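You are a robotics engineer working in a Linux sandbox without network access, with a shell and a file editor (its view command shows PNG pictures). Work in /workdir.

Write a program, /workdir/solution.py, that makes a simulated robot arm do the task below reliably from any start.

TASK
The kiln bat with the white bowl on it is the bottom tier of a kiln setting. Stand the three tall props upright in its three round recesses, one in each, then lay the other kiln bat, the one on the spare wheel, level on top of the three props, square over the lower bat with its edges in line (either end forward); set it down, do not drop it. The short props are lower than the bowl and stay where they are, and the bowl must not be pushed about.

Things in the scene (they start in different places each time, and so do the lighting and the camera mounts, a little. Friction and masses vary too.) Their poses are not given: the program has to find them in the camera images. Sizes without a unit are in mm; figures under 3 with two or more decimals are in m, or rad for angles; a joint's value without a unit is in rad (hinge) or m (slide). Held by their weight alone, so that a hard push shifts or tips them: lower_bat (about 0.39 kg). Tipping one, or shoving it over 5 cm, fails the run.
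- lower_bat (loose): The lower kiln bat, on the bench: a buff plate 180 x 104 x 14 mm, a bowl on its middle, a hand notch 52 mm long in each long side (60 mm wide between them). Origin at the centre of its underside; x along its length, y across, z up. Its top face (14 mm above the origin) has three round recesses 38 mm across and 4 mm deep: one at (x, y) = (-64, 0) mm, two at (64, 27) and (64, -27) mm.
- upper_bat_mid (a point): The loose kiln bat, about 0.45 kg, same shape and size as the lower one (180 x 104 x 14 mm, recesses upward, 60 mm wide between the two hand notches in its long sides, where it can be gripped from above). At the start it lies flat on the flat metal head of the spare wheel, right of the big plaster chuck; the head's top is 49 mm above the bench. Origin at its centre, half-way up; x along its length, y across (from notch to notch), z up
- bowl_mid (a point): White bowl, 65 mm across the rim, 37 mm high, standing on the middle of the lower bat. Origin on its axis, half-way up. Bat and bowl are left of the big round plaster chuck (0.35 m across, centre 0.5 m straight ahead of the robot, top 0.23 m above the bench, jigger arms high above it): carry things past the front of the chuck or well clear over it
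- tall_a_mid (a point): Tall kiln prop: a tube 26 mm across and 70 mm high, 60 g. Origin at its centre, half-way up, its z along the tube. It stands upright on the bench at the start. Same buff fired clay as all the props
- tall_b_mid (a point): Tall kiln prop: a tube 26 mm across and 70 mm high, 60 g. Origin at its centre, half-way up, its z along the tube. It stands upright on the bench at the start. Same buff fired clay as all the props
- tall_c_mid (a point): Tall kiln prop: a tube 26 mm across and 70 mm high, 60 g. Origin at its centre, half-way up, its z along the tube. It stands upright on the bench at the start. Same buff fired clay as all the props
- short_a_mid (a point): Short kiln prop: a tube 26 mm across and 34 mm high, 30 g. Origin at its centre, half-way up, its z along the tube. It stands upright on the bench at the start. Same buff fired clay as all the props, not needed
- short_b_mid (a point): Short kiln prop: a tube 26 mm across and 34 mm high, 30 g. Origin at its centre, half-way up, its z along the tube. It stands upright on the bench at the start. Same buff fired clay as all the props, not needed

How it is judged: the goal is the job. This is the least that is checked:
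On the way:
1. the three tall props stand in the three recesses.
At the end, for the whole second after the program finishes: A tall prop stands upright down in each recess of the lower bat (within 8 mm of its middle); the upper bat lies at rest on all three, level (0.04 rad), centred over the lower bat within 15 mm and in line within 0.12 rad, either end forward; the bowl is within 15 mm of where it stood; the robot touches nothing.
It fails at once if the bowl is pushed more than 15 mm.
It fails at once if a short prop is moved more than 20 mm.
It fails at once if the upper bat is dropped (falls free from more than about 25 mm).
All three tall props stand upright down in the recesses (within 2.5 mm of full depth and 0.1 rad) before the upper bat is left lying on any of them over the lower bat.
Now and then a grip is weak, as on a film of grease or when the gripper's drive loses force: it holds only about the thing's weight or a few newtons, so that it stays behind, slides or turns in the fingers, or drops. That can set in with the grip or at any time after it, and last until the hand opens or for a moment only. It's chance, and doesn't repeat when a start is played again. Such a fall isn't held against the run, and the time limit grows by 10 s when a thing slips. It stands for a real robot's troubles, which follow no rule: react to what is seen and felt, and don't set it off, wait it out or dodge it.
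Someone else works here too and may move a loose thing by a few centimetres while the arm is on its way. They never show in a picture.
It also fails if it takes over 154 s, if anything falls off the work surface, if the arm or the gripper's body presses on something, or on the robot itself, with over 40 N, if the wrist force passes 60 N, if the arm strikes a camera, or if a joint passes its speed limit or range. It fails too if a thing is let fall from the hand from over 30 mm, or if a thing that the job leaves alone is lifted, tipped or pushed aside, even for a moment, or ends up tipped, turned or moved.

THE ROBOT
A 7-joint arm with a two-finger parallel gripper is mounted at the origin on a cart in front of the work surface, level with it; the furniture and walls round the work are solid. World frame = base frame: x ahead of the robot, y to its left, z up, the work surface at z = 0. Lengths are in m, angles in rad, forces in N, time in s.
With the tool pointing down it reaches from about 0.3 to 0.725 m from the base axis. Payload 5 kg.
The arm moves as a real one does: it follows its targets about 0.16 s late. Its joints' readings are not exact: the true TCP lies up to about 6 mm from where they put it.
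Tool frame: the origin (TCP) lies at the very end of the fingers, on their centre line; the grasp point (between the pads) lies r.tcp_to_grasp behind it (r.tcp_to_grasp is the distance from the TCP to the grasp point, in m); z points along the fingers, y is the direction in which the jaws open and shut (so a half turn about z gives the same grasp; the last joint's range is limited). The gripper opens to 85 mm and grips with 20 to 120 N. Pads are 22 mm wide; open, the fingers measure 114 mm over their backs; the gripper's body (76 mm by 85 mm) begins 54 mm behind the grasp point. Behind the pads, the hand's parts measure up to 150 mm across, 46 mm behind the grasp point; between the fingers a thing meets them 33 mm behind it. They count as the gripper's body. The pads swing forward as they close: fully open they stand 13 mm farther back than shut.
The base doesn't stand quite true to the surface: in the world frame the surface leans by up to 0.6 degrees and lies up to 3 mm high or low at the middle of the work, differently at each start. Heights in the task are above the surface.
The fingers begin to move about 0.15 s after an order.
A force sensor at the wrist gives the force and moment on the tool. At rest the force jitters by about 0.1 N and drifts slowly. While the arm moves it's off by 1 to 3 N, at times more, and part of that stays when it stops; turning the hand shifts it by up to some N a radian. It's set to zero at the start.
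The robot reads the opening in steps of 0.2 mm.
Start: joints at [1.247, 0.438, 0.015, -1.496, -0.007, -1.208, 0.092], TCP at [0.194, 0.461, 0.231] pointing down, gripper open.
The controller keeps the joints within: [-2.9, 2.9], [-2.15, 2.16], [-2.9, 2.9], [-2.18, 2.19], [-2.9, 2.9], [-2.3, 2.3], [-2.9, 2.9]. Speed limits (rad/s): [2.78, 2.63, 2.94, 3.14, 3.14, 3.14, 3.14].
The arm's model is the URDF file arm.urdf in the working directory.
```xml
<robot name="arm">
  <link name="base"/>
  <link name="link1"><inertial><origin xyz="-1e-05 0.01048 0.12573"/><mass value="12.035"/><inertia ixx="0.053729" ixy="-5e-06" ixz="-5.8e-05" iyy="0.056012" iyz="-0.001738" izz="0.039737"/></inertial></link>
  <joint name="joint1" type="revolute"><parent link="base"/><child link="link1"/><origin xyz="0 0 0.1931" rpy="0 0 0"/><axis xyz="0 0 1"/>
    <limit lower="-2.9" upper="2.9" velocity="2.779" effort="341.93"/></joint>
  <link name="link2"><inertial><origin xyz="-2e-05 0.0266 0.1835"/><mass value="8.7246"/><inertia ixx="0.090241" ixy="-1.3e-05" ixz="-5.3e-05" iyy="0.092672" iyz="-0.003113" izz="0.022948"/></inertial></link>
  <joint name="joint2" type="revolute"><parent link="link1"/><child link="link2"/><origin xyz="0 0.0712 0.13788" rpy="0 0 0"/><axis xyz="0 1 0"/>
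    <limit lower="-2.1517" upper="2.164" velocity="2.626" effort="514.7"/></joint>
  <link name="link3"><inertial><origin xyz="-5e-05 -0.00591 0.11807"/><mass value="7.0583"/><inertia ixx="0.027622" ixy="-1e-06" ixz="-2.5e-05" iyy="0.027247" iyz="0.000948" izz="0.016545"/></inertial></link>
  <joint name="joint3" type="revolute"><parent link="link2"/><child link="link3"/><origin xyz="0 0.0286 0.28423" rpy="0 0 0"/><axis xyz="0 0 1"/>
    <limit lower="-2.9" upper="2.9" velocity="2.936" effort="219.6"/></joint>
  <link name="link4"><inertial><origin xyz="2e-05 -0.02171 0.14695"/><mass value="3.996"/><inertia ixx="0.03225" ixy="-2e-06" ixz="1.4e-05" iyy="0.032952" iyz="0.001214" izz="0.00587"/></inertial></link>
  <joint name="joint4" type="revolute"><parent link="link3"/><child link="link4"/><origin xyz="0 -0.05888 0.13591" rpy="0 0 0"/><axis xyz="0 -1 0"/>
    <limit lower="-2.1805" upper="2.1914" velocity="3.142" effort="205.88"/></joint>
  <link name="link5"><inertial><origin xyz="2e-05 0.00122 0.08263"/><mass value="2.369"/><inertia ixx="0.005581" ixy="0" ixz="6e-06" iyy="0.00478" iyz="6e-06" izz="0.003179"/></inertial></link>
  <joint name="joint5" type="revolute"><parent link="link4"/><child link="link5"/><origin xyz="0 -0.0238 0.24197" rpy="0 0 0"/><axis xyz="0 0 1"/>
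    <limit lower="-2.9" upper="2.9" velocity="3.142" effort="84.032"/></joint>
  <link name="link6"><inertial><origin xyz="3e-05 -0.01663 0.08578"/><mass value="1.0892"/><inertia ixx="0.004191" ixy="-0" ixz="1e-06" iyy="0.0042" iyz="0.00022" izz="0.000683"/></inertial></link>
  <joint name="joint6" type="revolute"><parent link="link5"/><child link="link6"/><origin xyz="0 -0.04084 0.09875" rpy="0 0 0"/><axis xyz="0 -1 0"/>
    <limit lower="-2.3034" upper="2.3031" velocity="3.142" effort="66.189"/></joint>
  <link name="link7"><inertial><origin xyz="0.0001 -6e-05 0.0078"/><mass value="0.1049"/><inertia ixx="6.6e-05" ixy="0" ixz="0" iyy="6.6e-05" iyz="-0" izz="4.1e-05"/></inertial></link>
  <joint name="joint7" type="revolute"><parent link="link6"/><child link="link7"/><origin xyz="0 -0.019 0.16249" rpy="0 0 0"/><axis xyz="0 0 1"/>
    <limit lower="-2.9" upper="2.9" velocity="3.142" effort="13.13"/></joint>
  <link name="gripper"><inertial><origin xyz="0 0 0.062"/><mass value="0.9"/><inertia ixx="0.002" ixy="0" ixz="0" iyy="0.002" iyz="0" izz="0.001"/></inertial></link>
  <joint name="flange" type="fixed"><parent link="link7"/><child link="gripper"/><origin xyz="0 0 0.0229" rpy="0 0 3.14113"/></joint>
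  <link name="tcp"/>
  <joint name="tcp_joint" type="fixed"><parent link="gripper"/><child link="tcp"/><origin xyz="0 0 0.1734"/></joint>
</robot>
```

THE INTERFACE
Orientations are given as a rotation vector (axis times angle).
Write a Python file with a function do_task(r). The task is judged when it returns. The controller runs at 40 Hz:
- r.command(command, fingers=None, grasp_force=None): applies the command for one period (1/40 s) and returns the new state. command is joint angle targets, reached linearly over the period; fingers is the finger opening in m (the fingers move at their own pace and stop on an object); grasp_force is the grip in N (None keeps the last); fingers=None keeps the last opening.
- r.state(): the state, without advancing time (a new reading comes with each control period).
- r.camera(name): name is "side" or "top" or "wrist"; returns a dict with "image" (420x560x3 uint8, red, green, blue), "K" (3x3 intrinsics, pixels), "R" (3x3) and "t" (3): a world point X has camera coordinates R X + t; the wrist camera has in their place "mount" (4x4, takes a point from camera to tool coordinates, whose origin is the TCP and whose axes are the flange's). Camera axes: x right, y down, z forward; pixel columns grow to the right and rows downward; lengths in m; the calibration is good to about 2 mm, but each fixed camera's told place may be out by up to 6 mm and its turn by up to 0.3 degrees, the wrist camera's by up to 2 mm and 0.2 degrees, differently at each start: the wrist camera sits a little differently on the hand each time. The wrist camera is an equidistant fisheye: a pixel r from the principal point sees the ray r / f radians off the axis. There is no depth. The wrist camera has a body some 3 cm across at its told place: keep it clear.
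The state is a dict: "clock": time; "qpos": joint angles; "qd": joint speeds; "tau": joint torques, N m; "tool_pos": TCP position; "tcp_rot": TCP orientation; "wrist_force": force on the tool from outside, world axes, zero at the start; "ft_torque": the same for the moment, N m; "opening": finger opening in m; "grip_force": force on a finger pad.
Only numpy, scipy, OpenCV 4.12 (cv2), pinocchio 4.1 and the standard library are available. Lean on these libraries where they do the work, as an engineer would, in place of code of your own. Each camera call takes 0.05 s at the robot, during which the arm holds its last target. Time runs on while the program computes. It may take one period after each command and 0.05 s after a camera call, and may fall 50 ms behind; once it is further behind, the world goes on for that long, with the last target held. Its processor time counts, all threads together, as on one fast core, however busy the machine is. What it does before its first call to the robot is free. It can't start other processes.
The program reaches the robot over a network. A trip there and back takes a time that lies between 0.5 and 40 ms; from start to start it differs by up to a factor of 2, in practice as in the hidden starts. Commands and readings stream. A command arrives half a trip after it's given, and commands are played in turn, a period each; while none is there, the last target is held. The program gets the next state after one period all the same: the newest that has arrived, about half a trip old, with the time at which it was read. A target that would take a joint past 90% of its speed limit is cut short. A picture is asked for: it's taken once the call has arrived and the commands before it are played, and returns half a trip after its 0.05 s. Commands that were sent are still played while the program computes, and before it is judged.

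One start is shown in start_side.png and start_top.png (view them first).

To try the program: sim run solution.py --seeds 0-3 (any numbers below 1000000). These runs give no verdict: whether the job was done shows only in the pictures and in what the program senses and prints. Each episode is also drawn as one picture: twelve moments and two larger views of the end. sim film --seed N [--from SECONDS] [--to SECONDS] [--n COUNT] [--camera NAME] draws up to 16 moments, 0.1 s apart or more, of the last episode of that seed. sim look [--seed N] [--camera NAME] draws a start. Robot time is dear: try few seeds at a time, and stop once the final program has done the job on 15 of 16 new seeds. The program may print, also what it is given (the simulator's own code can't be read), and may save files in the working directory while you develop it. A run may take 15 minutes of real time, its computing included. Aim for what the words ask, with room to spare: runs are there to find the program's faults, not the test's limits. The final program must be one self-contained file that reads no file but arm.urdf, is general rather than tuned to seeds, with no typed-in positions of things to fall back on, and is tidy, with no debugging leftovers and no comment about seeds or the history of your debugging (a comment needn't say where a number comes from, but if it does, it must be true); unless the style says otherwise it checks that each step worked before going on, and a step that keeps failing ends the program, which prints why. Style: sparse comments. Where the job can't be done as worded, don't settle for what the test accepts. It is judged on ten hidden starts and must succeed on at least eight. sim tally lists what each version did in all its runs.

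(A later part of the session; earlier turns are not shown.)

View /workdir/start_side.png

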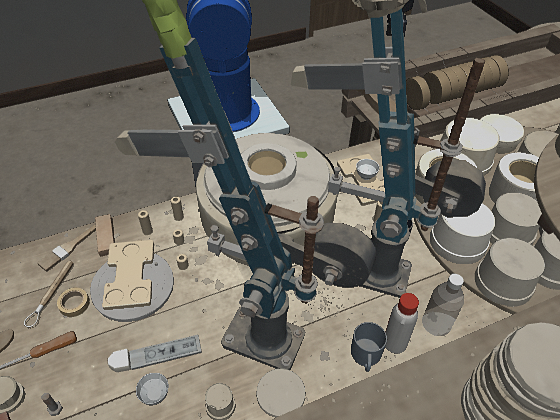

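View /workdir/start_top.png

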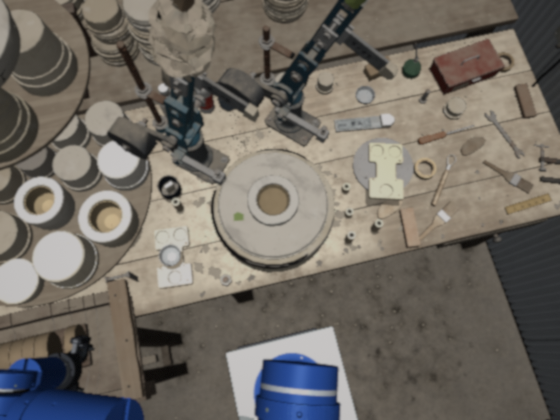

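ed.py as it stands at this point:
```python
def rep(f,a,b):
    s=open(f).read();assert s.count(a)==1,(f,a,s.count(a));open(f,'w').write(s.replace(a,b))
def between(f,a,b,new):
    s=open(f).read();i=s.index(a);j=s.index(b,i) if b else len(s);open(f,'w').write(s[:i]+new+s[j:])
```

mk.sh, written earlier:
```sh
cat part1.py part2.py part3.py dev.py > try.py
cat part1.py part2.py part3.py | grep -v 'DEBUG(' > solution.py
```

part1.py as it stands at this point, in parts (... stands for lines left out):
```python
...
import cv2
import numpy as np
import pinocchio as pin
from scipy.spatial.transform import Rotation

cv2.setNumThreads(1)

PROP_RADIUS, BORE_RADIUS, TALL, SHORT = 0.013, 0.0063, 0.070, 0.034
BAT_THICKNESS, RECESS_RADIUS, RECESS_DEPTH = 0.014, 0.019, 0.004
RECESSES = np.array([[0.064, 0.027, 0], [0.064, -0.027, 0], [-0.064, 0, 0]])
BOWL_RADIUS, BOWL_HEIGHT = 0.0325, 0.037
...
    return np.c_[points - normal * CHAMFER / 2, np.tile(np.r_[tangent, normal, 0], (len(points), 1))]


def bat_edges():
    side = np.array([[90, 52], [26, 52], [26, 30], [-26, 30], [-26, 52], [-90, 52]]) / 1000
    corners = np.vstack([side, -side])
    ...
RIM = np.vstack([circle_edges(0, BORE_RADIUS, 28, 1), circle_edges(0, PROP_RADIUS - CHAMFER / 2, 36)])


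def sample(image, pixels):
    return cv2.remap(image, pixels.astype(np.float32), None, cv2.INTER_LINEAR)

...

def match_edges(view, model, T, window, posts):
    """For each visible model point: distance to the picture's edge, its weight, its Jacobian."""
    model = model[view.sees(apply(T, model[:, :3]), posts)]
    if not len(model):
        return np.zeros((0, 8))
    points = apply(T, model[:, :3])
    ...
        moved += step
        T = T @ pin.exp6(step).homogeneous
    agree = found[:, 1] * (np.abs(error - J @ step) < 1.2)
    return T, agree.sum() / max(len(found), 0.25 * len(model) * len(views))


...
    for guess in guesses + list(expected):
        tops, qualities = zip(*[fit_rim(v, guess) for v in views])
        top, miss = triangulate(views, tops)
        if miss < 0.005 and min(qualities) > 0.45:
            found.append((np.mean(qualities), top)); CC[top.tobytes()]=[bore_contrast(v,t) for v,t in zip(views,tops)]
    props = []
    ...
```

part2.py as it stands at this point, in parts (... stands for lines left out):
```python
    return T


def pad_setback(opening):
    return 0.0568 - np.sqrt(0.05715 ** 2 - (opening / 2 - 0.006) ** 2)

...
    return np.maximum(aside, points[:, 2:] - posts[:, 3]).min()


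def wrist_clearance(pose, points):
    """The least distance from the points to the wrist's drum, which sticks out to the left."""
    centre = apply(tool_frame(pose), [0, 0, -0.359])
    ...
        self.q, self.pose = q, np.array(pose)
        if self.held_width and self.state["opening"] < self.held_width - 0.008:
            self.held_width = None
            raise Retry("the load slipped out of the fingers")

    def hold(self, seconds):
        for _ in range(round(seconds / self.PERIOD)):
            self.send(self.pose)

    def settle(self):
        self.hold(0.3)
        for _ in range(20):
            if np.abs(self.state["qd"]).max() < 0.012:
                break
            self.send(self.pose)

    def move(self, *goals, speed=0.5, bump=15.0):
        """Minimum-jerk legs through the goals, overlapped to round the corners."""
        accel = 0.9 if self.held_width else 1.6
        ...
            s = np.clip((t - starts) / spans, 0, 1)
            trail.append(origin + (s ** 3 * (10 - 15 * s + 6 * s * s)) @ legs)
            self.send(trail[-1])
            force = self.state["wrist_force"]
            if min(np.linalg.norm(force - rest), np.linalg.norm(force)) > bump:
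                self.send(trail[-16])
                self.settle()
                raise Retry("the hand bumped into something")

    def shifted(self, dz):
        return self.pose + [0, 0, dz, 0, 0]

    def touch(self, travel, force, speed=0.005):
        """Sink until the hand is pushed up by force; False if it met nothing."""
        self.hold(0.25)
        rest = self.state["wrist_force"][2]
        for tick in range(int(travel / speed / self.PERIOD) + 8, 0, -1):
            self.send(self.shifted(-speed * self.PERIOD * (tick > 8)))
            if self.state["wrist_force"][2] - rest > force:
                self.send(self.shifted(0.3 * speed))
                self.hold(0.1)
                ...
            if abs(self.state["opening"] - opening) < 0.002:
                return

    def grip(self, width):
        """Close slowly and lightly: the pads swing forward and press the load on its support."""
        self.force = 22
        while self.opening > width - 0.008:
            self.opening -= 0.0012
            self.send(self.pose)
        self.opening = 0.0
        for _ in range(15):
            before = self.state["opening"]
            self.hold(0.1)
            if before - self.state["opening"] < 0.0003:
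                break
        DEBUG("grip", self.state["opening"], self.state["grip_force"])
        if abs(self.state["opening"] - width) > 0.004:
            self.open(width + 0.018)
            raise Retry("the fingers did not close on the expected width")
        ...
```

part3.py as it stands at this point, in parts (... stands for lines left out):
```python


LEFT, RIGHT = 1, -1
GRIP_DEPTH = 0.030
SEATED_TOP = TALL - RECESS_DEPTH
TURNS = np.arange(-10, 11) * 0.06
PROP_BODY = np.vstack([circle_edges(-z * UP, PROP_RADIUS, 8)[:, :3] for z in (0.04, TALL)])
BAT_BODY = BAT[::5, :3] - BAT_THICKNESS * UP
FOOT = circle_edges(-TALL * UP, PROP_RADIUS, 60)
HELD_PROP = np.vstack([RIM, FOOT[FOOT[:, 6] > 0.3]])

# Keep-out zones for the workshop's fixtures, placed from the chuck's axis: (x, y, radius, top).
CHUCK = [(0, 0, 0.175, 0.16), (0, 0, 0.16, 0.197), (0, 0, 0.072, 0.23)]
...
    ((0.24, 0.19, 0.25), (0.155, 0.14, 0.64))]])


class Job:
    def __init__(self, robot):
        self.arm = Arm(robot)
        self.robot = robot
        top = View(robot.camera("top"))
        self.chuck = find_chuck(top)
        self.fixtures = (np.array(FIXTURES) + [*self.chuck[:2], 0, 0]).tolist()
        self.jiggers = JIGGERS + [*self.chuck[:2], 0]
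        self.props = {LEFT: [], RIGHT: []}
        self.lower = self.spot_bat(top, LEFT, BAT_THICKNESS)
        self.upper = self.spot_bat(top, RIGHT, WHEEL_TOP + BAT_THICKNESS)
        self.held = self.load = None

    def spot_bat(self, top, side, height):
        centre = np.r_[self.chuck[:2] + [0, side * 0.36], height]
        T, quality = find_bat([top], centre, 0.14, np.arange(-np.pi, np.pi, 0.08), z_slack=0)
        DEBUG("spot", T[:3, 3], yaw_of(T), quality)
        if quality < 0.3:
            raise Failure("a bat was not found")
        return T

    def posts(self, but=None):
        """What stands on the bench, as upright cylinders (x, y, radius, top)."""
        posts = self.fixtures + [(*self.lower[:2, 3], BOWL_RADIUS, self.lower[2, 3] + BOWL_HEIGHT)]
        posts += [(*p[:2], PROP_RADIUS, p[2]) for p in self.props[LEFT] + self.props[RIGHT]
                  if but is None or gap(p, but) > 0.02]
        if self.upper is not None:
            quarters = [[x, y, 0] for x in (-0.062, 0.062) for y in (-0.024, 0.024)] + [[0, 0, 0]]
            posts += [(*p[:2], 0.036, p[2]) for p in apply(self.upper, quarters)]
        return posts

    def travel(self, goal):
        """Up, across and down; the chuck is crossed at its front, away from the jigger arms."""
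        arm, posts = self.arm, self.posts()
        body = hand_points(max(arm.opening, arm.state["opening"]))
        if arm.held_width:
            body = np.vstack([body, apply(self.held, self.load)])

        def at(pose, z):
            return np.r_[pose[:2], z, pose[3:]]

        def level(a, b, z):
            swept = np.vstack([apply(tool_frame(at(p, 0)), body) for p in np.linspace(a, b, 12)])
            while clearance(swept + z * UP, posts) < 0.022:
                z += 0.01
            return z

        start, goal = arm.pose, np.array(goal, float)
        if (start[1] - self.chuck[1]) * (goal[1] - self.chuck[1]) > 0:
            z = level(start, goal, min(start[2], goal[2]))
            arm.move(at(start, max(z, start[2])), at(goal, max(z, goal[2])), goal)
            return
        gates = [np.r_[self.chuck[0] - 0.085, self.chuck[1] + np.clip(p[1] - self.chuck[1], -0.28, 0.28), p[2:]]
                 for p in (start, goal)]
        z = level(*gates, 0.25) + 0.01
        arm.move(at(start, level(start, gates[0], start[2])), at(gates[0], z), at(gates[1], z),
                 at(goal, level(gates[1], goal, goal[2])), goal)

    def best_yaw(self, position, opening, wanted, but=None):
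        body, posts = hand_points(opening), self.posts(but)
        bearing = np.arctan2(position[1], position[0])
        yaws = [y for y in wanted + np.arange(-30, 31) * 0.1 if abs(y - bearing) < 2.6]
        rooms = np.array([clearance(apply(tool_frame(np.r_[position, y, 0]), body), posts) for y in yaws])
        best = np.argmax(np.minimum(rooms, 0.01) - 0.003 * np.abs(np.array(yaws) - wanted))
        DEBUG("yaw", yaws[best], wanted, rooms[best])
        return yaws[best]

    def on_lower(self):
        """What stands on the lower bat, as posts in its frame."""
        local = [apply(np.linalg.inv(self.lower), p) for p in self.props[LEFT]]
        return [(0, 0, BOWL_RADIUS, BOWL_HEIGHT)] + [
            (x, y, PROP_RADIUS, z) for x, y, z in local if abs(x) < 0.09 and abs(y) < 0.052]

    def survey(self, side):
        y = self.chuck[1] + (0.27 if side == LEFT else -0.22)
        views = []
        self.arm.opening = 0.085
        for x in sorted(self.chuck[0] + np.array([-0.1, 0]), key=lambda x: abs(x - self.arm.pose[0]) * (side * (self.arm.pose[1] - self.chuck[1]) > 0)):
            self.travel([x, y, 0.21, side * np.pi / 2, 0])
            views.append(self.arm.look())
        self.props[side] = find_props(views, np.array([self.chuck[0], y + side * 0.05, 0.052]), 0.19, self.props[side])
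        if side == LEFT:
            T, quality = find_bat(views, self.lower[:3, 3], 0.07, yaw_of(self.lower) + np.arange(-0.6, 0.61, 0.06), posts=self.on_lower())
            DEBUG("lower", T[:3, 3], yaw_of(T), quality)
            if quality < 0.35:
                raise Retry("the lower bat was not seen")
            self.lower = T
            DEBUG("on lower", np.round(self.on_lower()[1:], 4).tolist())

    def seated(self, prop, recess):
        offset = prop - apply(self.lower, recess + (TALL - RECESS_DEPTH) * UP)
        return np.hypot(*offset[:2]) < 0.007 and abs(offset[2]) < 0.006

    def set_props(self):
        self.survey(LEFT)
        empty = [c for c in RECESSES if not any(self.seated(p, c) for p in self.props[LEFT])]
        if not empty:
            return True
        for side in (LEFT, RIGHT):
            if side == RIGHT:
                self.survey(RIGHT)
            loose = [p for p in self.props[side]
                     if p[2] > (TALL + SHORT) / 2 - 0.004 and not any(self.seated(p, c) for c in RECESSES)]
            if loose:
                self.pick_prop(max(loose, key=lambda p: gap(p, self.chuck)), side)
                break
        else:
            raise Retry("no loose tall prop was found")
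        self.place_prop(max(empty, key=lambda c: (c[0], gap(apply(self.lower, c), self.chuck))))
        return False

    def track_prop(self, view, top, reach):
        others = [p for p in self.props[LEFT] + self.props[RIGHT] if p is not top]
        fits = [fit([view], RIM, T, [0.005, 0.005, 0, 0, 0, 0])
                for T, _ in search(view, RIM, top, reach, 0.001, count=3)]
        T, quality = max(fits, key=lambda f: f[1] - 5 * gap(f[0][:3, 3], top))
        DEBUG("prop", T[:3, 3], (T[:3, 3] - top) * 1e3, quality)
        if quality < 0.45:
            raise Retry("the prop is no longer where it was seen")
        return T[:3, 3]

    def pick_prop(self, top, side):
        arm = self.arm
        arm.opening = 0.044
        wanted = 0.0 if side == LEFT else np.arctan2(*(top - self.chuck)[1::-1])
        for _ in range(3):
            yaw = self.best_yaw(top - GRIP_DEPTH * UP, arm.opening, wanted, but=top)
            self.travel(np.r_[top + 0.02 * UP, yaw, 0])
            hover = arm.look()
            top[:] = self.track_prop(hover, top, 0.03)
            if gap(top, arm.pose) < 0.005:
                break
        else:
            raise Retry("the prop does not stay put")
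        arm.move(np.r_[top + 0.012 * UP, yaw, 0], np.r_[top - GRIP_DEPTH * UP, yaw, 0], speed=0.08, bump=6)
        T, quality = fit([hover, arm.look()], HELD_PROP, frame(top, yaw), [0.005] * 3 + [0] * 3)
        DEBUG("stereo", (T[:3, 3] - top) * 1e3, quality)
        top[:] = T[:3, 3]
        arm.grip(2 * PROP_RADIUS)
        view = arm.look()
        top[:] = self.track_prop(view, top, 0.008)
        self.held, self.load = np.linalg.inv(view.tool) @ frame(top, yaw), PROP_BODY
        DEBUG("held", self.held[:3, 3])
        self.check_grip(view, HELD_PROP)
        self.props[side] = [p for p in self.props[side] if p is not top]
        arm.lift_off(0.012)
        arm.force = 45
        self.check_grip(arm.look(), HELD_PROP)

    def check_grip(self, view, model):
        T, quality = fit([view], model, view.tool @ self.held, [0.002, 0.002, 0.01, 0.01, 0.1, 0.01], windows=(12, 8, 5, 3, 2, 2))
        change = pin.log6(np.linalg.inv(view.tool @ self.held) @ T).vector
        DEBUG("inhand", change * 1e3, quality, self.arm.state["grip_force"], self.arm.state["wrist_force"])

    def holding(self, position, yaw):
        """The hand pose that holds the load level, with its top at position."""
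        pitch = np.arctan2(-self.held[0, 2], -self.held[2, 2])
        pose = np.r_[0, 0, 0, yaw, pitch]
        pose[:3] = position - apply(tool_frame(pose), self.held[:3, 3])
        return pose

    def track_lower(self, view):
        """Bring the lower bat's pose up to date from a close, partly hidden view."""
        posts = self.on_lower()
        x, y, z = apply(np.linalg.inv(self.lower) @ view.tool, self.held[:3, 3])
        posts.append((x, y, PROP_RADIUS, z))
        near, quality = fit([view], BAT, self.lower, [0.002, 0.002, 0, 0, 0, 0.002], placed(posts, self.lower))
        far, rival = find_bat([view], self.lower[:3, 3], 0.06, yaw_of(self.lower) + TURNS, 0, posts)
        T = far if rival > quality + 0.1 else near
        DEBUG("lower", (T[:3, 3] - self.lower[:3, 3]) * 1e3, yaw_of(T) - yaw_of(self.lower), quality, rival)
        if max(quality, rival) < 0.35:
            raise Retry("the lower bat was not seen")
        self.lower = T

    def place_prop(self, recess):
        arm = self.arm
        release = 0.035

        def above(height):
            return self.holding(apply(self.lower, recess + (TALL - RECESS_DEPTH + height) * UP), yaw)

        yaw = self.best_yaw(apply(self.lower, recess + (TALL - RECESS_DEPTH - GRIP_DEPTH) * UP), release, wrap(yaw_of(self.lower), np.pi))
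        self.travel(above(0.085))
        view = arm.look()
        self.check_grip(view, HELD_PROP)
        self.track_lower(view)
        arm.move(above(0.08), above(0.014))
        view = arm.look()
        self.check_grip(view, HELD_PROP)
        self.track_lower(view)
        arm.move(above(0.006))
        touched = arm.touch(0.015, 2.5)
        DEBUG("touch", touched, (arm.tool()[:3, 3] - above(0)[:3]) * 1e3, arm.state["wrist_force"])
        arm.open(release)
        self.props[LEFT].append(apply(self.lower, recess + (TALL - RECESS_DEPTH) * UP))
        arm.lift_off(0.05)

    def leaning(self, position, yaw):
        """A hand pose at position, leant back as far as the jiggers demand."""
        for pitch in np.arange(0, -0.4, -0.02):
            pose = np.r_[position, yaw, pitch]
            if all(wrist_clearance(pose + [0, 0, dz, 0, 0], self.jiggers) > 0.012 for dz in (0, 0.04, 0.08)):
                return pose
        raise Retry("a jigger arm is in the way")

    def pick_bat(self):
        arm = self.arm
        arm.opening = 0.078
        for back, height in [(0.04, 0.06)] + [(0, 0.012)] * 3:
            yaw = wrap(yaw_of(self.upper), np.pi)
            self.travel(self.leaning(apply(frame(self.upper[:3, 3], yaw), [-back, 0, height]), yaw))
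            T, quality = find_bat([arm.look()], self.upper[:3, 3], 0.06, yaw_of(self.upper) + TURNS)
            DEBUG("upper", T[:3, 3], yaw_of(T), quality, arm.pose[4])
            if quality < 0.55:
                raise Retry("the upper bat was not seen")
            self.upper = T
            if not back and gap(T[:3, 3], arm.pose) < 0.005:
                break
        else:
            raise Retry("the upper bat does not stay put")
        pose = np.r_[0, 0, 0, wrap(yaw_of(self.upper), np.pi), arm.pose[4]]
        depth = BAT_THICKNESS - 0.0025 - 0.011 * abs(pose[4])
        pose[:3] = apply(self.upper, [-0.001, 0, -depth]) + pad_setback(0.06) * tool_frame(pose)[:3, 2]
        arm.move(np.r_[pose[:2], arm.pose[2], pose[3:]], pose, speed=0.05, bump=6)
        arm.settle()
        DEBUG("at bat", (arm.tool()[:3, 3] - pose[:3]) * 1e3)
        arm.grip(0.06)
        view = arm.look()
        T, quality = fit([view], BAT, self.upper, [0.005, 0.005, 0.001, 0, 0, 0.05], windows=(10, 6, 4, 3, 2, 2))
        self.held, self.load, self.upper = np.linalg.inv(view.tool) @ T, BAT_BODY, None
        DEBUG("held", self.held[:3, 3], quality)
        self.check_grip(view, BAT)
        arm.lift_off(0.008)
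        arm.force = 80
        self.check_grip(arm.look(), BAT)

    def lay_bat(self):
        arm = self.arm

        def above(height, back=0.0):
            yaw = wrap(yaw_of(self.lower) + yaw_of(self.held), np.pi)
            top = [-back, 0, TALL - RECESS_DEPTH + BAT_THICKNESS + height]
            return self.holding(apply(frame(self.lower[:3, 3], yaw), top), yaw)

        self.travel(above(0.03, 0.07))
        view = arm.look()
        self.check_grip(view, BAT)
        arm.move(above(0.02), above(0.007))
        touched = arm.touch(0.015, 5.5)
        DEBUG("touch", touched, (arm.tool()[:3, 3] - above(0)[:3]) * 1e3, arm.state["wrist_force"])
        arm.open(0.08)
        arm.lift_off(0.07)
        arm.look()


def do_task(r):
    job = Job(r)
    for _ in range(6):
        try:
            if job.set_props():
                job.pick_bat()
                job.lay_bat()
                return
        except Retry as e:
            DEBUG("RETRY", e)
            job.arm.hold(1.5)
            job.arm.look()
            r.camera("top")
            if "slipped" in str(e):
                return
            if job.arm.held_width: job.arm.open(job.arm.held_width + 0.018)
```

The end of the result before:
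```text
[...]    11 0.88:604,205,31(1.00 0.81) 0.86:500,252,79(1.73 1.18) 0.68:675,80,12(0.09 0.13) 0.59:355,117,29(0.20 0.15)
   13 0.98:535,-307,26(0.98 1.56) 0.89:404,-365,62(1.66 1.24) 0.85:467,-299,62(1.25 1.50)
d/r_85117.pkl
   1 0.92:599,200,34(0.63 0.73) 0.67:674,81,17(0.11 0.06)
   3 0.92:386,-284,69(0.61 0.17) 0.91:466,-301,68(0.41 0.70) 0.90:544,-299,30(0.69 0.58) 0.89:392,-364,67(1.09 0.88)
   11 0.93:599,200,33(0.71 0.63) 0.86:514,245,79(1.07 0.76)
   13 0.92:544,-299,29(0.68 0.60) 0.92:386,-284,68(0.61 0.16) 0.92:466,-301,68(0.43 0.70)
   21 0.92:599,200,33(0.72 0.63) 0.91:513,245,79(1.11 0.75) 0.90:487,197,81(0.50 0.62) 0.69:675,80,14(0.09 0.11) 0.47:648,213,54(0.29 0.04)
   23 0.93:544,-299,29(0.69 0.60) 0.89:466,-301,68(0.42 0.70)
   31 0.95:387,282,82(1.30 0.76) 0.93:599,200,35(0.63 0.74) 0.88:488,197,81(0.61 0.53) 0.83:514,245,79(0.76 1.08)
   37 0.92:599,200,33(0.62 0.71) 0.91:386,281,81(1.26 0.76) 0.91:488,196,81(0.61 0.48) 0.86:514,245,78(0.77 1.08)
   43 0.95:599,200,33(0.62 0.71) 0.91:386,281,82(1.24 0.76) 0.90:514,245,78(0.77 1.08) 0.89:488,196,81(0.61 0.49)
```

```bash
cd /workdir; python3 - <<'E'
from ed import *
between('part1.py','        if miss < 0.005 and min(qualities)',None,'''        contrast = np.mean([bore_contrast(v, p) for v, p in zip(views, tops)])
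        score = np.mean(qualities) + 0.4 * min(contrast, 0.5)
        if miss < 0.005 and score > 0.85:
            found.append((score, top))
    props = []
    for _, top in sorted(found, key=lambda f: -f[0]):
        if all(gap(top, other) > 0.02 for other in props):
            props.append(top)
    return props


def middle_of(prop):
    return apply(prop, -TALL / 2 * UP)


def lying_frame(middle, yaw):
    """The frame of a tall prop lying with its top towards yaw."""
    T = frame(middle, yaw)
    T[:3, :3] = T[:3, :3] @ pin.exp3(np.array([0, np.pi / 2, 0]))
    return T @ frame(TALL / 2 * UP)


def find_lying_prop(views, centre, reach, z_slack=0.01):
    """The likeliest tall prop on its side, as (middle, yaw), or None."""
    corners = np.array([[1, 1], [-1, 1], [-1, -1], [1, -1]]) * [TALL / 2, PROP_RADIUS + CHAMFER]
    best, best_quality = None, 0.68
    for view in views:
        for guess, _ in search(view, outline_edges(corners), centre, reach, 0.002, np.arange(0, np.pi, 0.1), 8):
            T, quality = fit(views, tube_edges, lying_frame(guess[:3, 3], yaw_of(guess)),
                             [z_slack, 0.01, 0.01, 0.2, 0, 0], windows=(8, 6, 4, 3, 2, 2))
            spine = apply(T, np.linspace([-PROP_RADIUS, 0, -0.01], [-PROP_RADIUS, 0, 0.01 - TALL], 8))
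            red, _, blue = np.mean([sample(v.colour, v.project(spine[None]))[0] for v in views], axis=(0, 1))
            if quality > 0.5: DEBUG("lying", middle_of(T), quality, red / blue)
            if quality > best_quality and red > 1.08 * blue:
                best, best_quality = (middle_of(T), np.arctan2(T[1, 2], T[0, 2])), quality
    return best
''')
between('part1.py','def bat_edges','def sample','''def outline_edges(corners):
    return np.vstack([line_edges(a, b) for a, b in zip(corners, np.roll(corners, -1, axis=0))])


BAT_SIDE = np.array([[90, 52], [26, 52], [26, 30], [-26, 30], [-26, 52], [-90, 52]]) / 1000
BAT = np.vstack([outline_edges(np.vstack([BAT_SIDE, -BAT_SIDE]))]
                + [circle_edges(c, RECESS_RADIUS + CHAMFER, 40, 1) for c in RECESSES])
END = circle_edges(0, PROP_RADIUS - CHAMFER / 2, 36)
RIM = np.vstack([circle_edges(0, BORE_RADIUS, 28, 1), END])


def tube_edges(eye):
    """The edges of a tall prop that show from eye, which is given in the prop's frame."""
    across = unit(np.cross(UP, eye))
    edges = [np.r_[side * PROP_RADIUS * across - z * UP, UP, side * across, 0]
             for side in (-1, 1) for z in np.linspace(0.005, TALL - 0.005, 16)]
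    for z, facing in [(0, eye[2] > 0.03), (-TALL, eye[2] < -TALL - 0.03)]:
        end = RIM if facing else END[END[:, 6:9] @ np.cross(across, UP) > 0.2]
        edges.append(end + z * np.eye(10)[2])
    return np.vstack(edges)


''')
rep('part1.py','''    model = model[view.sees(apply(T, model[:, :3]), posts)]
''','''    if callable(model):
        model = model(apply(np.linalg.inv(T), view.eye))
    model = model[view.sees(apply(T, model[:, :3]), posts)]
''')
rep('part1.py','max(len(found), 0.25 * len(model) * len(views))','max(len(found), 50 * len(views))')
rep('part1.py','from scipy.spatial.transform import Rotation\n','')
rep('part2.py','''            raise Retry("the load slipped out of the fingers")
''','''            raise Retry("the load slipped out of the fingers")

    def grip_is_weak(self):
        return self.held_width is not None and self.state["grip_force"] < 12

    def can_reach(self, pose):
        q = self.q
        for step in np.linspace(self.pose, pose, 10):
            q = self.solve(step, q)
            if q is None:
                return False
        return True
''')
rep('part2.py','speed=0.5, bump=15.0):','speed=0.5, bump=15.0, watch=None):')
rep('part2.py','''            force = self.state["wrist_force"]
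''','''            if watch:
                watch()
            force = self.state["wrist_force"]
''')
between('part2.py','    def grip(','    def look','''    def grip(self, width):
        """Close slowly and lightly: the pads swing forward and press the load on its support."""
        self.force, wide = 22, self.opening
        while self.opening > width - 0.008 and self.state["wrist_force"][2] < 25:
            self.opening -= 0.0012
            self.send(self.pose)
        self.hold(0.3)
        DEBUG("grip", self.state["opening"], self.state["grip_force"])
        if abs(self.state["opening"] - width) > 0.003:
            self.open(wide)
            raise Retry("the fingers did not close on the expected width")
        self.opening, self.held_width = 0.0, width

''')
rep('part3.py','''FOOT = circle_edges(-TALL * UP, PROP_RADIUS, 60)
HELD_PROP = np.vstack([RIM, FOOT[FOOT[:, 6] > 0.3]])
''','''BAT_POSTS = [(x, y, 0.036, 0) for x in (-0.062, 0.062) for y in (-0.024, 0.024)] + [(0, 0, 0.03, 0)]
''')
rep('part3.py','LEFT, RIGHT = 1, -1','LEFT, ON_CHUCK, RIGHT = 1, 0, -1')
rep('part3.py','GRIP_DEPTH = 0.030','GRIP_DEPTH = 0.030\nPROP_OPENING, RELEASE_OPENING, BAT_OPENING = 0.044, 0.036, 0.078')
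between('part3.py','CHUCK = [','JIGGERS','''CHUCK_FACE = 0.195
FIXTURES = [
    (0, 0, 0.175, 0.16), (0, 0, 0.16, CHUCK_FACE), (0, 0, 0.072, 0.23),  # chuck
    (0.10, 0.47, 0.085, 0.125), (0.02, 0.625, 0.085, 0.125), (0.27, 0.415, 0.085, 0.125),  # moulds
    (0.26, 0.695, 0.35, 0.04), (0.175, 0.285, 0.036, 0.06),  # turntable, cup
    (0.105, 0.125, 0.025, 0.24), (0.135, 0.155, 0.02, 0.22), (0.165, 0.185, 0.02, 0.22),  # jigger stops
    (0.195, 0.22, 0.035, 0.24), (0.16, -0.18, 0.025, 0.24), (0.195, -0.145, 0.025, 0.24),
    (-0.09, 0.485, 0.04, 0.11), (-0.15, 0.485, 0.04, 0.11), (-0.21, 0.485, 0.04, 0.11),  # clay trough
    (0.075, -0.37, 0.091, WHEEL_TOP), (-0.09, -0.405, 0.035, 0.025), (-0.15, -0.4, 0.035, 0.025)]  # wheel, block
''')
between('part3.py','class Job',None,'''class Job:
    def __init__(self, robot):
        self.arm = Arm(robot)
        top = View(robot.camera("top"))
        self.chuck = find_chuck(top)
        self.fixtures = (np.array(FIXTURES) + [*self.chuck[:2], 0, 0]).tolist()
        self.jiggers = JIGGERS + [*self.chuck[:2], 0]
        self.props = {LEFT: [], ON_CHUCK: [], RIGHT: []}
        self.views = {}
        self.lower = self.spot_bat(top, LEFT, BAT_THICKNESS)
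        self.upper = self.spot_bat(top, RIGHT, WHEEL_TOP + BAT_THICKNESS)
        # The load's frame in the hand, its outline, and the hand pose that it was taken at.
        self.held = self.load = self.origin = None

    def spot_bat(self, top, side, height):
        centre = np.r_[self.chuck[:2] + [0, side * 0.36], height]
        T, quality = find_bat([top], centre, 0.14, ALL_TURNS, z_slack=0)
        DEBUG("spot", T[:3, 3], yaw_of(T), quality)
        if quality < 0.3:
            raise Failure("a bat was not found")
        return T

    # Getting about

    def posts(self, but=None):
        """What stands on the bench, as upright cylinders (x, y, radius, top)."""
        posts = self.fixtures + placed(BAT_POSTS + [(0, 0, BOWL_RADIUS, BOWL_HEIGHT)], self.lower)
        posts += [(*p[:2], PROP_RADIUS, p[2]) for props in self.props.values() for p in props
                  if but is None or gap(p, but) > 0.02]
        return posts if self.upper is None else posts + placed(BAT_POSTS, self.upper)

    def travel(self, goal, watch=None):
        """Up, across and down; the chuck is crossed at its front, away from the jigger arms."""
        arm, posts = self.arm, self.posts() + [(0, 0, 2, 0.01)]
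        body = hand_points(max(arm.opening, arm.state["opening"]))
        if arm.held_width:
            body = np.vstack([body, apply(self.held, self.load)])

        def at(pose, z):
            return np.r_[pose[:2], z, pose[3:]]

        def level(a, b, z):
            swept = np.vstack([apply(tool_frame(at(p, 0)), body) for p in np.linspace(a, b, 16)])
            return max(z, headroom(swept, posts, 0.02))

        def gate(pose):
            y = self.chuck[1] + np.clip(pose[1] - self.chuck[1], -0.28, 0.28)
            return np.r_[self.chuck[0] - 0.085, y, 0, np.clip(pose[3], -2.1, 2.1), np.clip(pose[4], -0.25, 0.25)]

        start, goal = arm.pose, np.array(goal, float)
        if gap(start, goal) < 0.008 and np.abs(start - goal)[3:].max() < 0.1:
            path = []
        elif (start[1] - self.chuck[1]) * (goal[1] - self.chuck[1]) > 0:
            z = level(start, goal, min(start[2], goal[2]))
            path = [at(start, max(z, start[2])), at(goal, max(z, goal[2]))]
        else:
            a, b = gate(start), gate(goal)
            z = level(a, b, 0.25) + 0.012
            path = [at(start, level(start, a, start[2])), at(a, z), at(b, z), at(goal, level(b, goal, goal[2]))]
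        arm.move(*path, goal, watch=watch)

    def roomiest(self, poses, costs, opening, posts):
        """Of the reachable poses, the one with the most room for the least cost, or None."""
        body = hand_points(opening)
        rooms = np.array([min(clearance(apply(tool_frame(p), body), posts), wrist_clearance(p, self.jiggers))
                          for p in poses])
        for i in np.argsort(costs - np.minimum(rooms, 0.01)):
            if rooms[i] > 0 and self.arm.can_reach(poses[i]):
                DEBUG("pose", poses[i] * 1e3, rooms[i])
                return poses[i]
        return None

    def leaning(self, position, yaw):
        """A hand pose at position, leant back as far as the jiggers demand."""
        for pitch in np.arange(0, -0.4, -0.02):
            pose = np.r_[position, yaw, pitch]
            if all(wrist_clearance(raised(pose, dz), self.jiggers) > 0.012 for dz in (0, 0.04, 0.08)):
                return pose
        raise Retry("a jigger arm is in the way")

    # Looking

    def survey(self, zone):
        """Find the upright props in a zone from two viewpoints, and the lower bat if it is there."""
        x, y = self.chuck[:2]
        if zone == ON_CHUCK:
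            centre = np.array([x, y, CHUCK_FACE])
            poses = [[x - 0.1, y + dy, 0.34, 0, 0] for dy in (0.05, -0.05)]
        else:
            y += 0.27 if zone == LEFT else -0.22
            centre = np.array([x, y + zone * 0.05, 0])
            poses = [[x + dx, y, 0.21, zone * np.pi / 2, 0] for dx in (-0.1, 0)]
        if gap(poses[1], self.arm.pose) < min(0.2, gap(poses[0], self.arm.pose)):
            poses.reverse()
        self.arm.opening = 0.085
        views = []
        for pose in poses:
            self.travel(pose)
            views.append(self.arm.look())
        self.views[zone] = views, centre
        self.props[zone] = find_props(views, centre + (TALL + SHORT) / 2 * UP, 0.19, self.props[zone])
        DEBUG("props", zone, np.rint(np.array(self.props[zone]) * 1e3).astype(int).tolist())
        if zone == LEFT:
            T, quality = find_bat(views, self.lower[:3, 3], 0.07, yaw_of(self.lower) + TURNS, posts=self.on_lower())
            DEBUG("lower", T[:3, 3], yaw_of(T), quality)
            if quality < 0.5:
                raise Retry("the lower bat was not seen")
            self.lower = T
            DEBUG("on lower", np.round(np.array(self.on_lower()[1:]) * 1e3, 1).tolist())

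    def on_lower(self):
        """What stands on the lower bat, as posts in its frame."""
        local = [apply(np.linalg.inv(self.lower), p) for p in self.props[LEFT]]
        return [(0, 0, BOWL_RADIUS, BOWL_HEIGHT)] + [
            (x, y, PROP_RADIUS, z) for x, y, z in local if abs(x) < 0.09 and abs(y) < 0.052]

    def seat(self, recess, height=0.0):
        """Where a prop's top is when its foot is height above the floor of the recess."""
        return apply(self.lower, recess + (SEATED_TOP + height) * UP)

    def seated(self, prop, recess):
        seat = self.seat(recess)
        return gap(prop, seat) < 0.0075 and abs(prop[2] - seat[2]) < 0.008

    def track_lower(self, view):
        """Bring the lower bat's pose up to date from a close view, past the prop in the hand."""
        x, y, z = apply(np.linalg.inv(self.lower) @ view.tool, self.held[:3, 3])
        posts = self.on_lower() + [(x, y, PROP_RADIUS, z)]
        T, quality = fit([view], BAT, self.lower, [0.003, 0.003, 0, 0, 0, 0.002],
                         placed(posts, self.lower), (7, 5, 4, 3, 2, 2))
        moved, rival = find_bat([view], self.lower[:3, 3], 0.06, yaw_of(self.lower) + TURNS, 0, posts)
        DEBUG("lower", (T[:3, 3] - self.lower[:3, 3]) * 1e3, quality, rival)
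        if rival > max(quality + 0.15, 0.65):
            T, quality = moved, rival
        if quality < 0.5:
            raise Retry("the lower bat was not seen")
        self.lower = T

    @staticmethod
    def track_prop(view, top, reach):
        fits = [fit_rim(view, T[:3, 3]) for T, _ in search(view, RIM, top, reach, 0.001, count=3)]
        found, quality = max(fits + [fit_rim(view, top)], key=lambda f: f[1])
        DEBUG("prop", (found - top) * 1e3, quality)
        if quality < 0.5:
            raise Retry("the prop is not where it was seen")
        return found

    # Holding

    def holding(self, position, yaw):
        """The hand pose that holds the load level, with its top at position."""
        pose = np.r_[0, 0, 0, yaw, np.arctan2(-self.held[0, 2], -self.held[2, 2])]
        pose[:3] = position - apply(tool_frame(pose), self.held[:3, 3])
        return pose

    def take(self, T, load, width):
        self.held, self.load, self.origin = np.linalg.inv(self.arm.tool()) @ T, load, self.arm.pose
        self.arm.grip(width)

    def load_in_place(self, view):
        model = BAT if self.load is BAT_BODY else RIM
        expected = view.tool @ self.held
        T, quality = fit([view], model, expected, [0.002, 0.002, 0.001, 0.01, 0.02, 0.01], windows=(8, 5, 3, 2, 2))
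        DEBUG("inhand", pin.log6(np.linalg.inv(expected) @ T).vector * 1e3, quality, self.arm.state["grip_force"])
        return quality > 0.5 and np.linalg.norm((T - expected)[:3, 3]) < 0.0025

    def refit_load(self, view):
        """If the load has slid or turned between the pads, find how it sits now."""
        if self.load_in_place(view):
            return
        model, longest = (BAT, 0.008) if self.load is BAT_BODY else (tube_edges, GRIP_DEPTH)
        fits = []
        for slide in np.arange(0, longest, 0.006):
            for turn in np.arange(-3, 4) * 0.15:
                slip = frame(-0.012 * UP) @ pin.exp6(np.r_[0, 0, 0, 0, turn, 0]).homogeneous
                start = view.tool @ slip @ frame((0.012 + slide) * UP) @ self.held
                fits.append(fit([view], model, start, [0.001, 0.001, 0.003, 0, 0.08, 0], windows=(9, 5, 3, 2)))
        T, quality = max(fits, key=lambda f: f[1])
        DEBUG("REFIT", pin.log6(np.linalg.inv(view.tool @ self.held) @ T).vector * 1e3, quality)
        if quality < 0.5:
            raise Retry("the load has shifted in the hand")
        self.held = np.linalg.inv(view.tool) @ T

    def test_lift(self, force):
        self.arm.lift_off(0.01)
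        self.arm.force = force
        view = self.arm.look()
        self.watch_grip()
        before = self.held
        self.refit_load(view)
        if np.linalg.norm((self.held - before)[:3, 3]) > 0.005 or before[:3, 2] @ self.held[:3, 2] < np.cos(0.1):
            raise Retry("the load did not follow the hand")

    def watch_grip(self):
        if self.arm.grip_is_weak() and gap(self.arm.pose, self.origin) < 0.01:
            raise Retry("the grip is weak")

    def put_down(self, pose):
        """Lower the load by feel to about where pose holds it, and let go."""
        arm = self.arm
        if gap(arm.pose, pose) > 0.003 or arm.pose[2] > pose[2] + 0.035:
            self.travel(raised(pose, 0.03))
        arm.touch(arm.pose[2] - pose[2] + 0.001, 3, speed=0.008)
        arm.open(BAT_OPENING if self.load is BAT_BODY else PROP_OPENING)

    def back_off(self):
        """After a failed attempt: put back what is held and rise clear."""
        arm = self.arm
        if arm.held_width:
            self.put_down(self.origin)
        arm.lift_off(np.clip(0.14 - arm.pose[2], 0.01, 0.1))

    # The props

    def set_next_prop(self):
        """Fill one recess; True if all three were seen to be filled already."""
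        self.survey(LEFT)
        empty = [c for c in RECESSES if not any(self.seated(p, c) for p in self.props[LEFT])]
        if empty:
            self.fetch_prop()
            self.place_prop(max(empty, key=lambda c: (c[0], gap(self.seat(c), self.chuck))))
        return not empty

    def fetch_prop(self):
        for zones in [(LEFT, RIGHT), (ON_CHUCK,)]:
            for zone in zones:
                if zone != LEFT:
                    self.survey(zone)
                floor = self.views[zone][1][2]
                loose = [p for p in self.props[zone] if p[2] - floor > SHORT + 0.014
                         and not any(self.seated(p, c) for c in RECESSES)]
                if loose:
                    return self.pick_prop(max(loose, key=lambda p: gap(p, self.chuck)), zone)
            for zone in reversed(zones):
                views, centre = self.views[zone]
                lying = find_lying_prop(views, centre + PROP_RADIUS * UP, 0.19)
                if lying:
                    return self.pick_lying_prop(*lying)
        raise Retry("no loose tall prop was found")

    def pick_prop(self, top, zone):
        arm = self.arm
        outward = np.arctan2(*(top - self.chuck)[1::-1]) if zone == RIGHT else 0.0
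        options = [(turn, pitch) for turn in np.arange(-26, 27) * 0.1 for pitch in (0, 0.15, -0.15)]
        for _ in range(3):
            grasp = self.roomiest([np.r_[top - GRIP_DEPTH * UP, outward + turn, pitch] for turn, pitch in options],
                                  np.abs(options) @ [0.003, 0.03], PROP_OPENING, self.posts(but=top))
            if grasp is None:
                raise Retry("there is no room to grip the prop")
            arm.opening = PROP_OPENING
            self.travel(raised(grasp, GRIP_DEPTH + 0.02))
            hover = arm.look()
            top[:] = self.track_prop(hover, top, 0.035)
            if gap(top, grasp) < 0.005:
                break
        else:
            raise Retry("the prop does not stay put")
        grasp[:2] = top[:2]
        arm.move(raised(grasp, GRIP_DEPTH + 0.012), grasp, speed=0.08, bump=6)
        T, _ = fit([hover, arm.look()], tube_edges, frame(top, grasp[3]), [0.005] * 3 + [0] * 3)
        DEBUG("stereo", (T[:3, 3] - top) * 1e3, _)
        self.take(T, PROP_BODY, 2 * PROP_RADIUS)
        self.props[zone] = [p for p in self.props[zone] if p is not top]
        view = arm.look()
        self.held = np.linalg.inv(view.tool) @ frame(self.track_prop(view, T[:3, 3], 0.008), grasp[3])
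        self.test_lift(45)

    def slanted_grasp(self, places, costs):
        """A grip on a prop lying at one of places (middle, yaw), slanted so that it can be stood up."""
        poses = [np.r_[apply(frame(middle, wrap(yaw + flip)), [0.012, 0, -0.002]), wrap(yaw + flip), 0.8]
                 for middle, yaw in places for flip in (0, np.pi)]
        return self.roomiest(poses, np.repeat(costs, 2), PROP_OPENING, self.posts_above(places[0][0]))

    def posts_above(self, point):
        return [post for post in self.posts() if post[3] > point[2] - 0.003]

    def look_at_lying_prop(self, middle, yaw):
        self.arm.opening = PROP_OPENING
        self.travel(self.leaning(apply(frame(middle, yaw), [-0.02, 0, 0.08]), yaw))
        found = find_lying_prop([self.arm.look()], middle, 0.04, z_slack=0)
        if found is None:
            raise Retry("the fallen prop is not where it was seen")
        return found[0], yaw + wrap(found[1] - yaw, np.pi)

    def grip_lying_prop(self, middle, yaw, offset, pitch):
        grasp = np.r_[apply(frame(middle, yaw), offset), yaw, pitch]
        self.travel(raised(grasp, 0.035))
        self.arm.settle()
        self.arm.move(grasp, speed=0.04, bump=6)
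        self.arm.settle()
        self.take(lying_frame(middle, yaw), PROP_BODY, 2 * PROP_RADIUS)

    def move_into_the_open(self, middle, yaw):
        """Carry a fallen prop from a tight spot to one where the hand has room to slant."""
        grasp = self.roomiest([np.r_[middle - 0.008 * UP, wrap(yaw + flip), pitch]
                               for flip in (0, np.pi) for pitch in (0, 0.25, -0.25)],
                              np.tile([0, 0.004, 0.004], 2), PROP_OPENING, self.posts_above(middle))
        posts, height = self.posts(), self.lower[2, 3] - BAT_THICKNESS + PROP_RADIUS
        spots = [np.r_[self.chuck[:2] + [x, y], height]
                 for x in np.arange(-0.12, 0.1, 0.02) for y in np.arange(-0.34, 0.42, 0.02)]
        places = [(spot, turn) for spot in spots if clearance(spot[None] * [1, 1, -9], posts) > 0.045
                  for turn in np.arange(0, np.pi, 0.4)]
        goal = self.slanted_grasp(places, [0.005 * gap(p, middle) for p, _ in places]) if places else None
        if grasp is None or goal is None:
            raise Retry("there is no room to pick up the fallen prop")
        middle, yaw = self.look_at_lying_prop(middle, grasp[3])
        self.grip_lying_prop(middle, yaw, [0, 0, -0.008], grasp[4])
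        self.arm.lift_off(0.01)
        middle = apply(frame(goal[:3], goal[3]), [-0.012, 0, 0.002])
        self.put_down(np.r_[middle - 0.018 * UP, goal[3], grasp[4]])
        middle[2] = self.arm.tool()[2, 3] + 0.008
        self.arm.lift_off(0.05)
        return middle, goal

    def pick_lying_prop(self, middle, yaw):
        grasp = self.slanted_grasp([(middle, yaw)], [0])
        if grasp is None:
            middle, grasp = self.move_into_the_open(middle, yaw)
        middle, yaw = self.look_at_lying_prop(middle, grasp[3])
        self.grip_lying_prop(middle, yaw, [0.012, 0, -0.002], grasp[4])
        view = self.arm.look()
        T, _ = fit([view], tube_edges, view.tool @ self.held, [0.003] * 3 + [0] * 3, windows=(12, 8, 5, 3, 2, 2))
        DEBUG("slanted", pin.log6(np.linalg.inv(view.tool @ self.held) @ T).vector * 1e3, _)
        self.held = np.linalg.inv(view.tool) @ T
        self.test_lift(45)

    def place_prop(self, recess):
        arm = self.arm
        turns = np.arange(-26, 27) * 0.1
        pose = self.roomiest([self.holding(self.seat(recess), wrap(yaw_of(self.lower), np.pi) + t) for t in turns],
                             0.003 * np.abs(turns), RELEASE_OPENING, self.posts())
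        if pose is None:
            raise Retry("there is no room for the hand at the recess")

        def above(height):
            return self.holding(self.seat(recess, height), pose[3])

        def look():
            view = arm.look()
            self.refit_load(view)
            self.track_lower(view)

        self.travel(above(0.08), self.watch_grip)
        for _ in range(3):
            look()
            if gap(arm.pose, above(0)) > 0.006:
                arm.move(above(0.08))
            arm.move(above(0.075), above(0.014), speed=0.15, bump=8)
            look()
            if gap(arm.pose, above(0)) < 0.008:
                break
            arm.lift_off(0.066)
        else:
            raise Retry("the lower bat does not stay put")
        arm.move(above(0.006))
        if not arm.touch(0.014, 2.5) and not arm.grip_is_weak():
            print("The prop was not felt to touch down; the next look will tell.")
        DEBUG("touch", (arm.tool()[:3, 3] - above(0)[:3]) * 1e3, arm.state["wrist_force"])
        arm.open(RELEASE_OPENING)
        self.props[LEFT].append(self.seat(recess))
        arm.lift_off(0.05)

    # The upper bat

    def find_upper_again(self):
        """Look for the upper bat round where it left the hand."""
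        arm = self.arm
        arm.opening = 0.085
        x, y, z, yaw, _ = arm.pose
        self.travel(self.leaning([min(x, self.chuck[0]), y, max(z, 0.19)], yaw))
        view = arm.look()
        floors = [0, WHEEL_TOP, BAT_THICKNESS + SEATED_TOP]
        if gap(arm.pose, self.chuck) < 0.2:
            floors += [CHUCK_FACE, self.chuck[2]]
        T, quality = max((find_bat([view], np.array([x, y, floor + BAT_THICKNESS]), 0.12, ALL_TURNS)
                          for floor in floors), key=lambda f: f[1])
        DEBUG("upper again", T[:3, 3], yaw_of(T), quality)
        if quality < 0.6:
            raise Retry("the upper bat was not found lying flat")
        self.upper = T

    def track_upper(self):
        T, quality = find_bat([self.arm.look()], self.upper[:3, 3], 0.06, yaw_of(self.upper) + TURNS)
        DEBUG("upper", T[:3, 3], yaw_of(T), quality, self.arm.pose[4])
        self.upper = T if quality > 0.6 else None
        if self.upper is None:
            raise Retry("the upper bat is not where it was seen")

    def pick_bat(self):
        arm = self.arm
        arm.opening = BAT_OPENING
        for back, height in [(0.04, 0.06)] + [(0, 0.012)] * 3:
            yaw = wrap(yaw_of(self.upper), np.pi)
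            self.travel(self.leaning(apply(frame(self.upper[:3, 3], yaw), [-back, 0, height]), yaw))
            self.track_upper()
            if not back and gap(self.upper[:3, 3], arm.pose) < 0.005:
                break
        else:
            raise Retry("the upper bat does not stay put")
        grasp = np.r_[0, 0, 0, wrap(yaw_of(self.upper), np.pi), arm.pose[4]]
        depth = BAT_THICKNESS - 0.0025 - 0.011 * abs(grasp[4])
        grasp[:3] = apply(self.upper, [-0.001, 0, -depth]) + pad_setback(BAT_WAIST) * tool_frame(grasp)[:3, 2]
        arm.move(np.r_[grasp[:2], arm.pose[2], grasp[3:]], grasp, speed=0.05, bump=6)
        arm.settle()
        self.take(self.upper, BAT_BODY, BAT_WAIST)
        view = arm.look()
        T, _ = fit([view], BAT, self.upper, [0.005, 0.005, 0.001, 0, 0, 0.05], windows=(10, 6, 4, 3, 2, 2))
        self.held, self.upper = np.linalg.inv(view.tool) @ T, None
        self.test_lift(70)

    def lay_bat(self):
        arm = self.arm

        def above(height, back=0.0):
            yaw = wrap(yaw_of(self.lower) + yaw_of(self.held), np.pi)
            top = [-back, 0, SEATED_TOP + BAT_THICKNESS + height]
            return self.holding(apply(frame(self.lower[:3, 3], yaw), top), yaw)

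        # Stopping short leaves the far props in sight beyond the bat's end.
        self.travel(above(0.022, back=0.065), self.watch_grip)
        view = arm.look()
        self.refit_load(view)
        seats = [self.seat(c) for c in RECESSES if self.seat(c)[0] > self.lower[0, 3]]
        rims = [fit([view], RIM, frame(s), [0.005, 0.005, 0, 0, 0, 0], windows=(10, 7, 5, 3, 2, 2)) for s in seats]
        DEBUG("far props", [((T[:3, 3] - s).round(4), round(q, 2)) for (T, q), s in zip(rims, seats)])
        if not any(quality > 0.55 for _, quality in rims):
            raise Retry("the props are not where they were seen")
        arm.move(above(0.02), above(0.009), bump=8)
        arm.touch(0.014, 5.5)
        DEBUG("touch", (arm.tool()[:3, 3] - above(0)[:3]) * 1e3, arm.state["wrist_force"])
        arm.open(BAT_OPENING)
        self.upper = arm.tool() @ self.held
        arm.lift_off(0.07)
        self.track_upper()

    def upper_offset(self):
        """The upper bat's distance, height and turn from its place on the props."""
        goal = apply(self.lower, (SEATED_TOP + BAT_THICKNESS) * UP)
        return np.abs([gap(self.upper[:3, 3], goal), self.upper[2, 3] - goal[2],
                       wrap(yaw_of(self.upper) - yaw_of(self.lower), np.pi)])

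    def advance(self):
        """Do the next step of the job; True once the tier is seen to be complete."""
        if self.upper is None:
            self.find_upper_again()
        DEBUG("offset", self.upper_offset())
        if np.all(self.upper_offset() < [0.009, 0.007, 0.07]):
            return True
        on_props = np.all(self.upper_offset()[:2] < [0.05, 0.007])
        if on_props or self.set_next_prop():
            self.pick_bat()
            self.lay_bat()
        return False


def do_task(r):
    try:
        job, failures = Job(r), 0
        while failures < 4:
            try:
                if failures:
                    job.back_off()
                if job.advance():
                    print("The tier is set.")
                    return
                failures = 0
            except Retry as reason:
                failures += 1
                print(f"Attempt failed: {reason}.")
        raise Failure("the same step failed four times running")
    except Failure as reason:
        print(f"Giving up: {reason}.")
''')
rep('part3.py','TURNS = np.arange(-10, 11) * 0.06\n','TURNS, ALL_TURNS = np.arange(-10, 11) * 0.06, np.arange(-np.pi, np.pi, 0.08)\n')
rep('part1.py','BAT_THICKNESS, RECESS_RADIUS, RECESS_DEPTH = 0.014,','BAT_THICKNESS, BAT_WAIST, RECESS_RADIUS, RECESS_DEPTH = 0.014, 0.060,')
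rep('part2.py','def wrist_clearance','''def headroom(points, posts, margin):
    """How far the points must be raised to clear the posts by margin."""
    posts = np.asarray(posts)
    near = np.hypot(points[:, :1] - posts[:, 0], points[:, 1:2] - posts[:, 1]) < posts[:, 2] + margin
    return (posts[:, 3] - points[:, 2:])[near].max() + margin


def wrist_clearance''')
rep('part2.py','def pad_setback','''def raised(pose, dz):
    return pose + [0, 0, dz, 0, 0]


def pad_setback''')
rep('part2.py','''    def shifted(self, dz):
        return self.pose + [0, 0, dz, 0, 0]

''','')
s=open('part2.py').read().replace('self.shifted(','raised(self.pose, ');open('part2.py','w').write(s)
E
cat > sum.sh <<'E'
cut -c1-260 o.txt | grep -E '^seed.*:.* s|peaks|failed|Giving|REFIT|touch |id |Error|tier|far props|felt' | sed 's/peaks (forces.*limit)//'
E
sh mk.sh && sim run try.py --seeds 2,4,6,7 > o.txt; sh sum.sh
```

```text
seed 2: ran (91.74 s, 2.26 s of it while the program computed)
  : {'wrist_N': 21.42, 'joint_speed': 0.7}; upsets: ['tall_a was moved 19 mm at 9.6 s']
    22.5 #11 touch [ 0.0805  0.1577 -0.7179] [-0.5 -4.2 17.6]
    45.2 #21 touch [-0.2  0.8 -0.8] [-2.5  0.2 16.5]
    68.4 #31 touch [-0.2778  0.276  -0.3171] [-3.3 -0.2 21.2]
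    85.6 #38 far props [(array([-0.0003, -0.0001,  0.    ]), np.float64(0.9)), (array([-0.0012, -0.0007,  0.    ]), np.float64(0.9))]
    88.3 #38 touch [0.  0.2 1.9] [-4.1  1.9 16.3]
    The tier is set.
    id 72961
seed 4: ran (82.88 s, 2.21 s of it while the program computed)
  : {'wrist_N': 55.74, 'joint_speed': 0.69}
    15.2 #8 touch [-0.1  0.3  2.3] [-1.9  0.2 12.6]
    37.6 #18 touch [-0.1  0.2  2.5] [-1.1  0.7 14. ]
    60.1 #28 touch [0.1 0.3 5.7] [-4.5 -5.2 55.4]
    77.8 #35 REFIT [  0.5   0.7  -1.8   0.8 202.1  -0. ] 0.7211
    77.8 #35 far props [(array([ 0.0027, -0.0001,  0.    ]), np.float64(0.69)), (array([ 0.0021, -0.0011,  0.    ]), np.float64(0.67))]
    79.5 #35 touch [-0.   0.7  6.8] [-0.3  1.5  4.5]
    The tier is set.
    id 67298
seed 6: ran (88.69 s, 2.25 s of it while the program computed)
  : {'wrist_N': 29.63, 'joint_speed': 0.69}
    21.3 #10 touch [ 0.5 -0.2  2.1] [ 0.4 -2.2 13.8]
    43.3 #20 touch [ 0.1 -0.6  2.8] [-0.5 -2.2 10.8]
    65.7 #30 touch [ 0.1 -0.2  3.9] [ 0.8 -2.9 29.8]
    82.6 #37 far props [(array([ 0.0019,  0.0003, -0.    ]), np.float64(0.84)), (array([ 0.0013, -0.0007, -0.    ]), np.float64(0.79))]
    85.3 #37 touch [-0.   0.5  2.3] [-3.7 -0.9 14.5]
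    The tier is set.
    id 2759
seed 7: ran (99.09 s, 3.22 s of it while the program computed)
  : {'wrist_N': 24.68, 'joint_speed': 0.7}
    14.4 #8 touch [-0.6  0.5  3.2] [-1.5 -1.3 13.5]
    36.1 #18 touch [-0.1  0.6  3.9] [-2.7  0.5 24.7]
    58.7 #28 touch [-0.9  0.8  2.6] [-2.8 -1.4 14.9]
    Attempt failed: the grip is weak.
    93.2 #42 far props [(array([0.0019, 0.0012, 0.    ]), np.float64(0.75)), (array([0.0017, 0.0015, 0.    ]), np.float64(0.89))]
    95.7 #42 touch [-0.1  0.6  3.1] [-3.2 -0.4 14.4]
    The tier is set.
    id 76015
```

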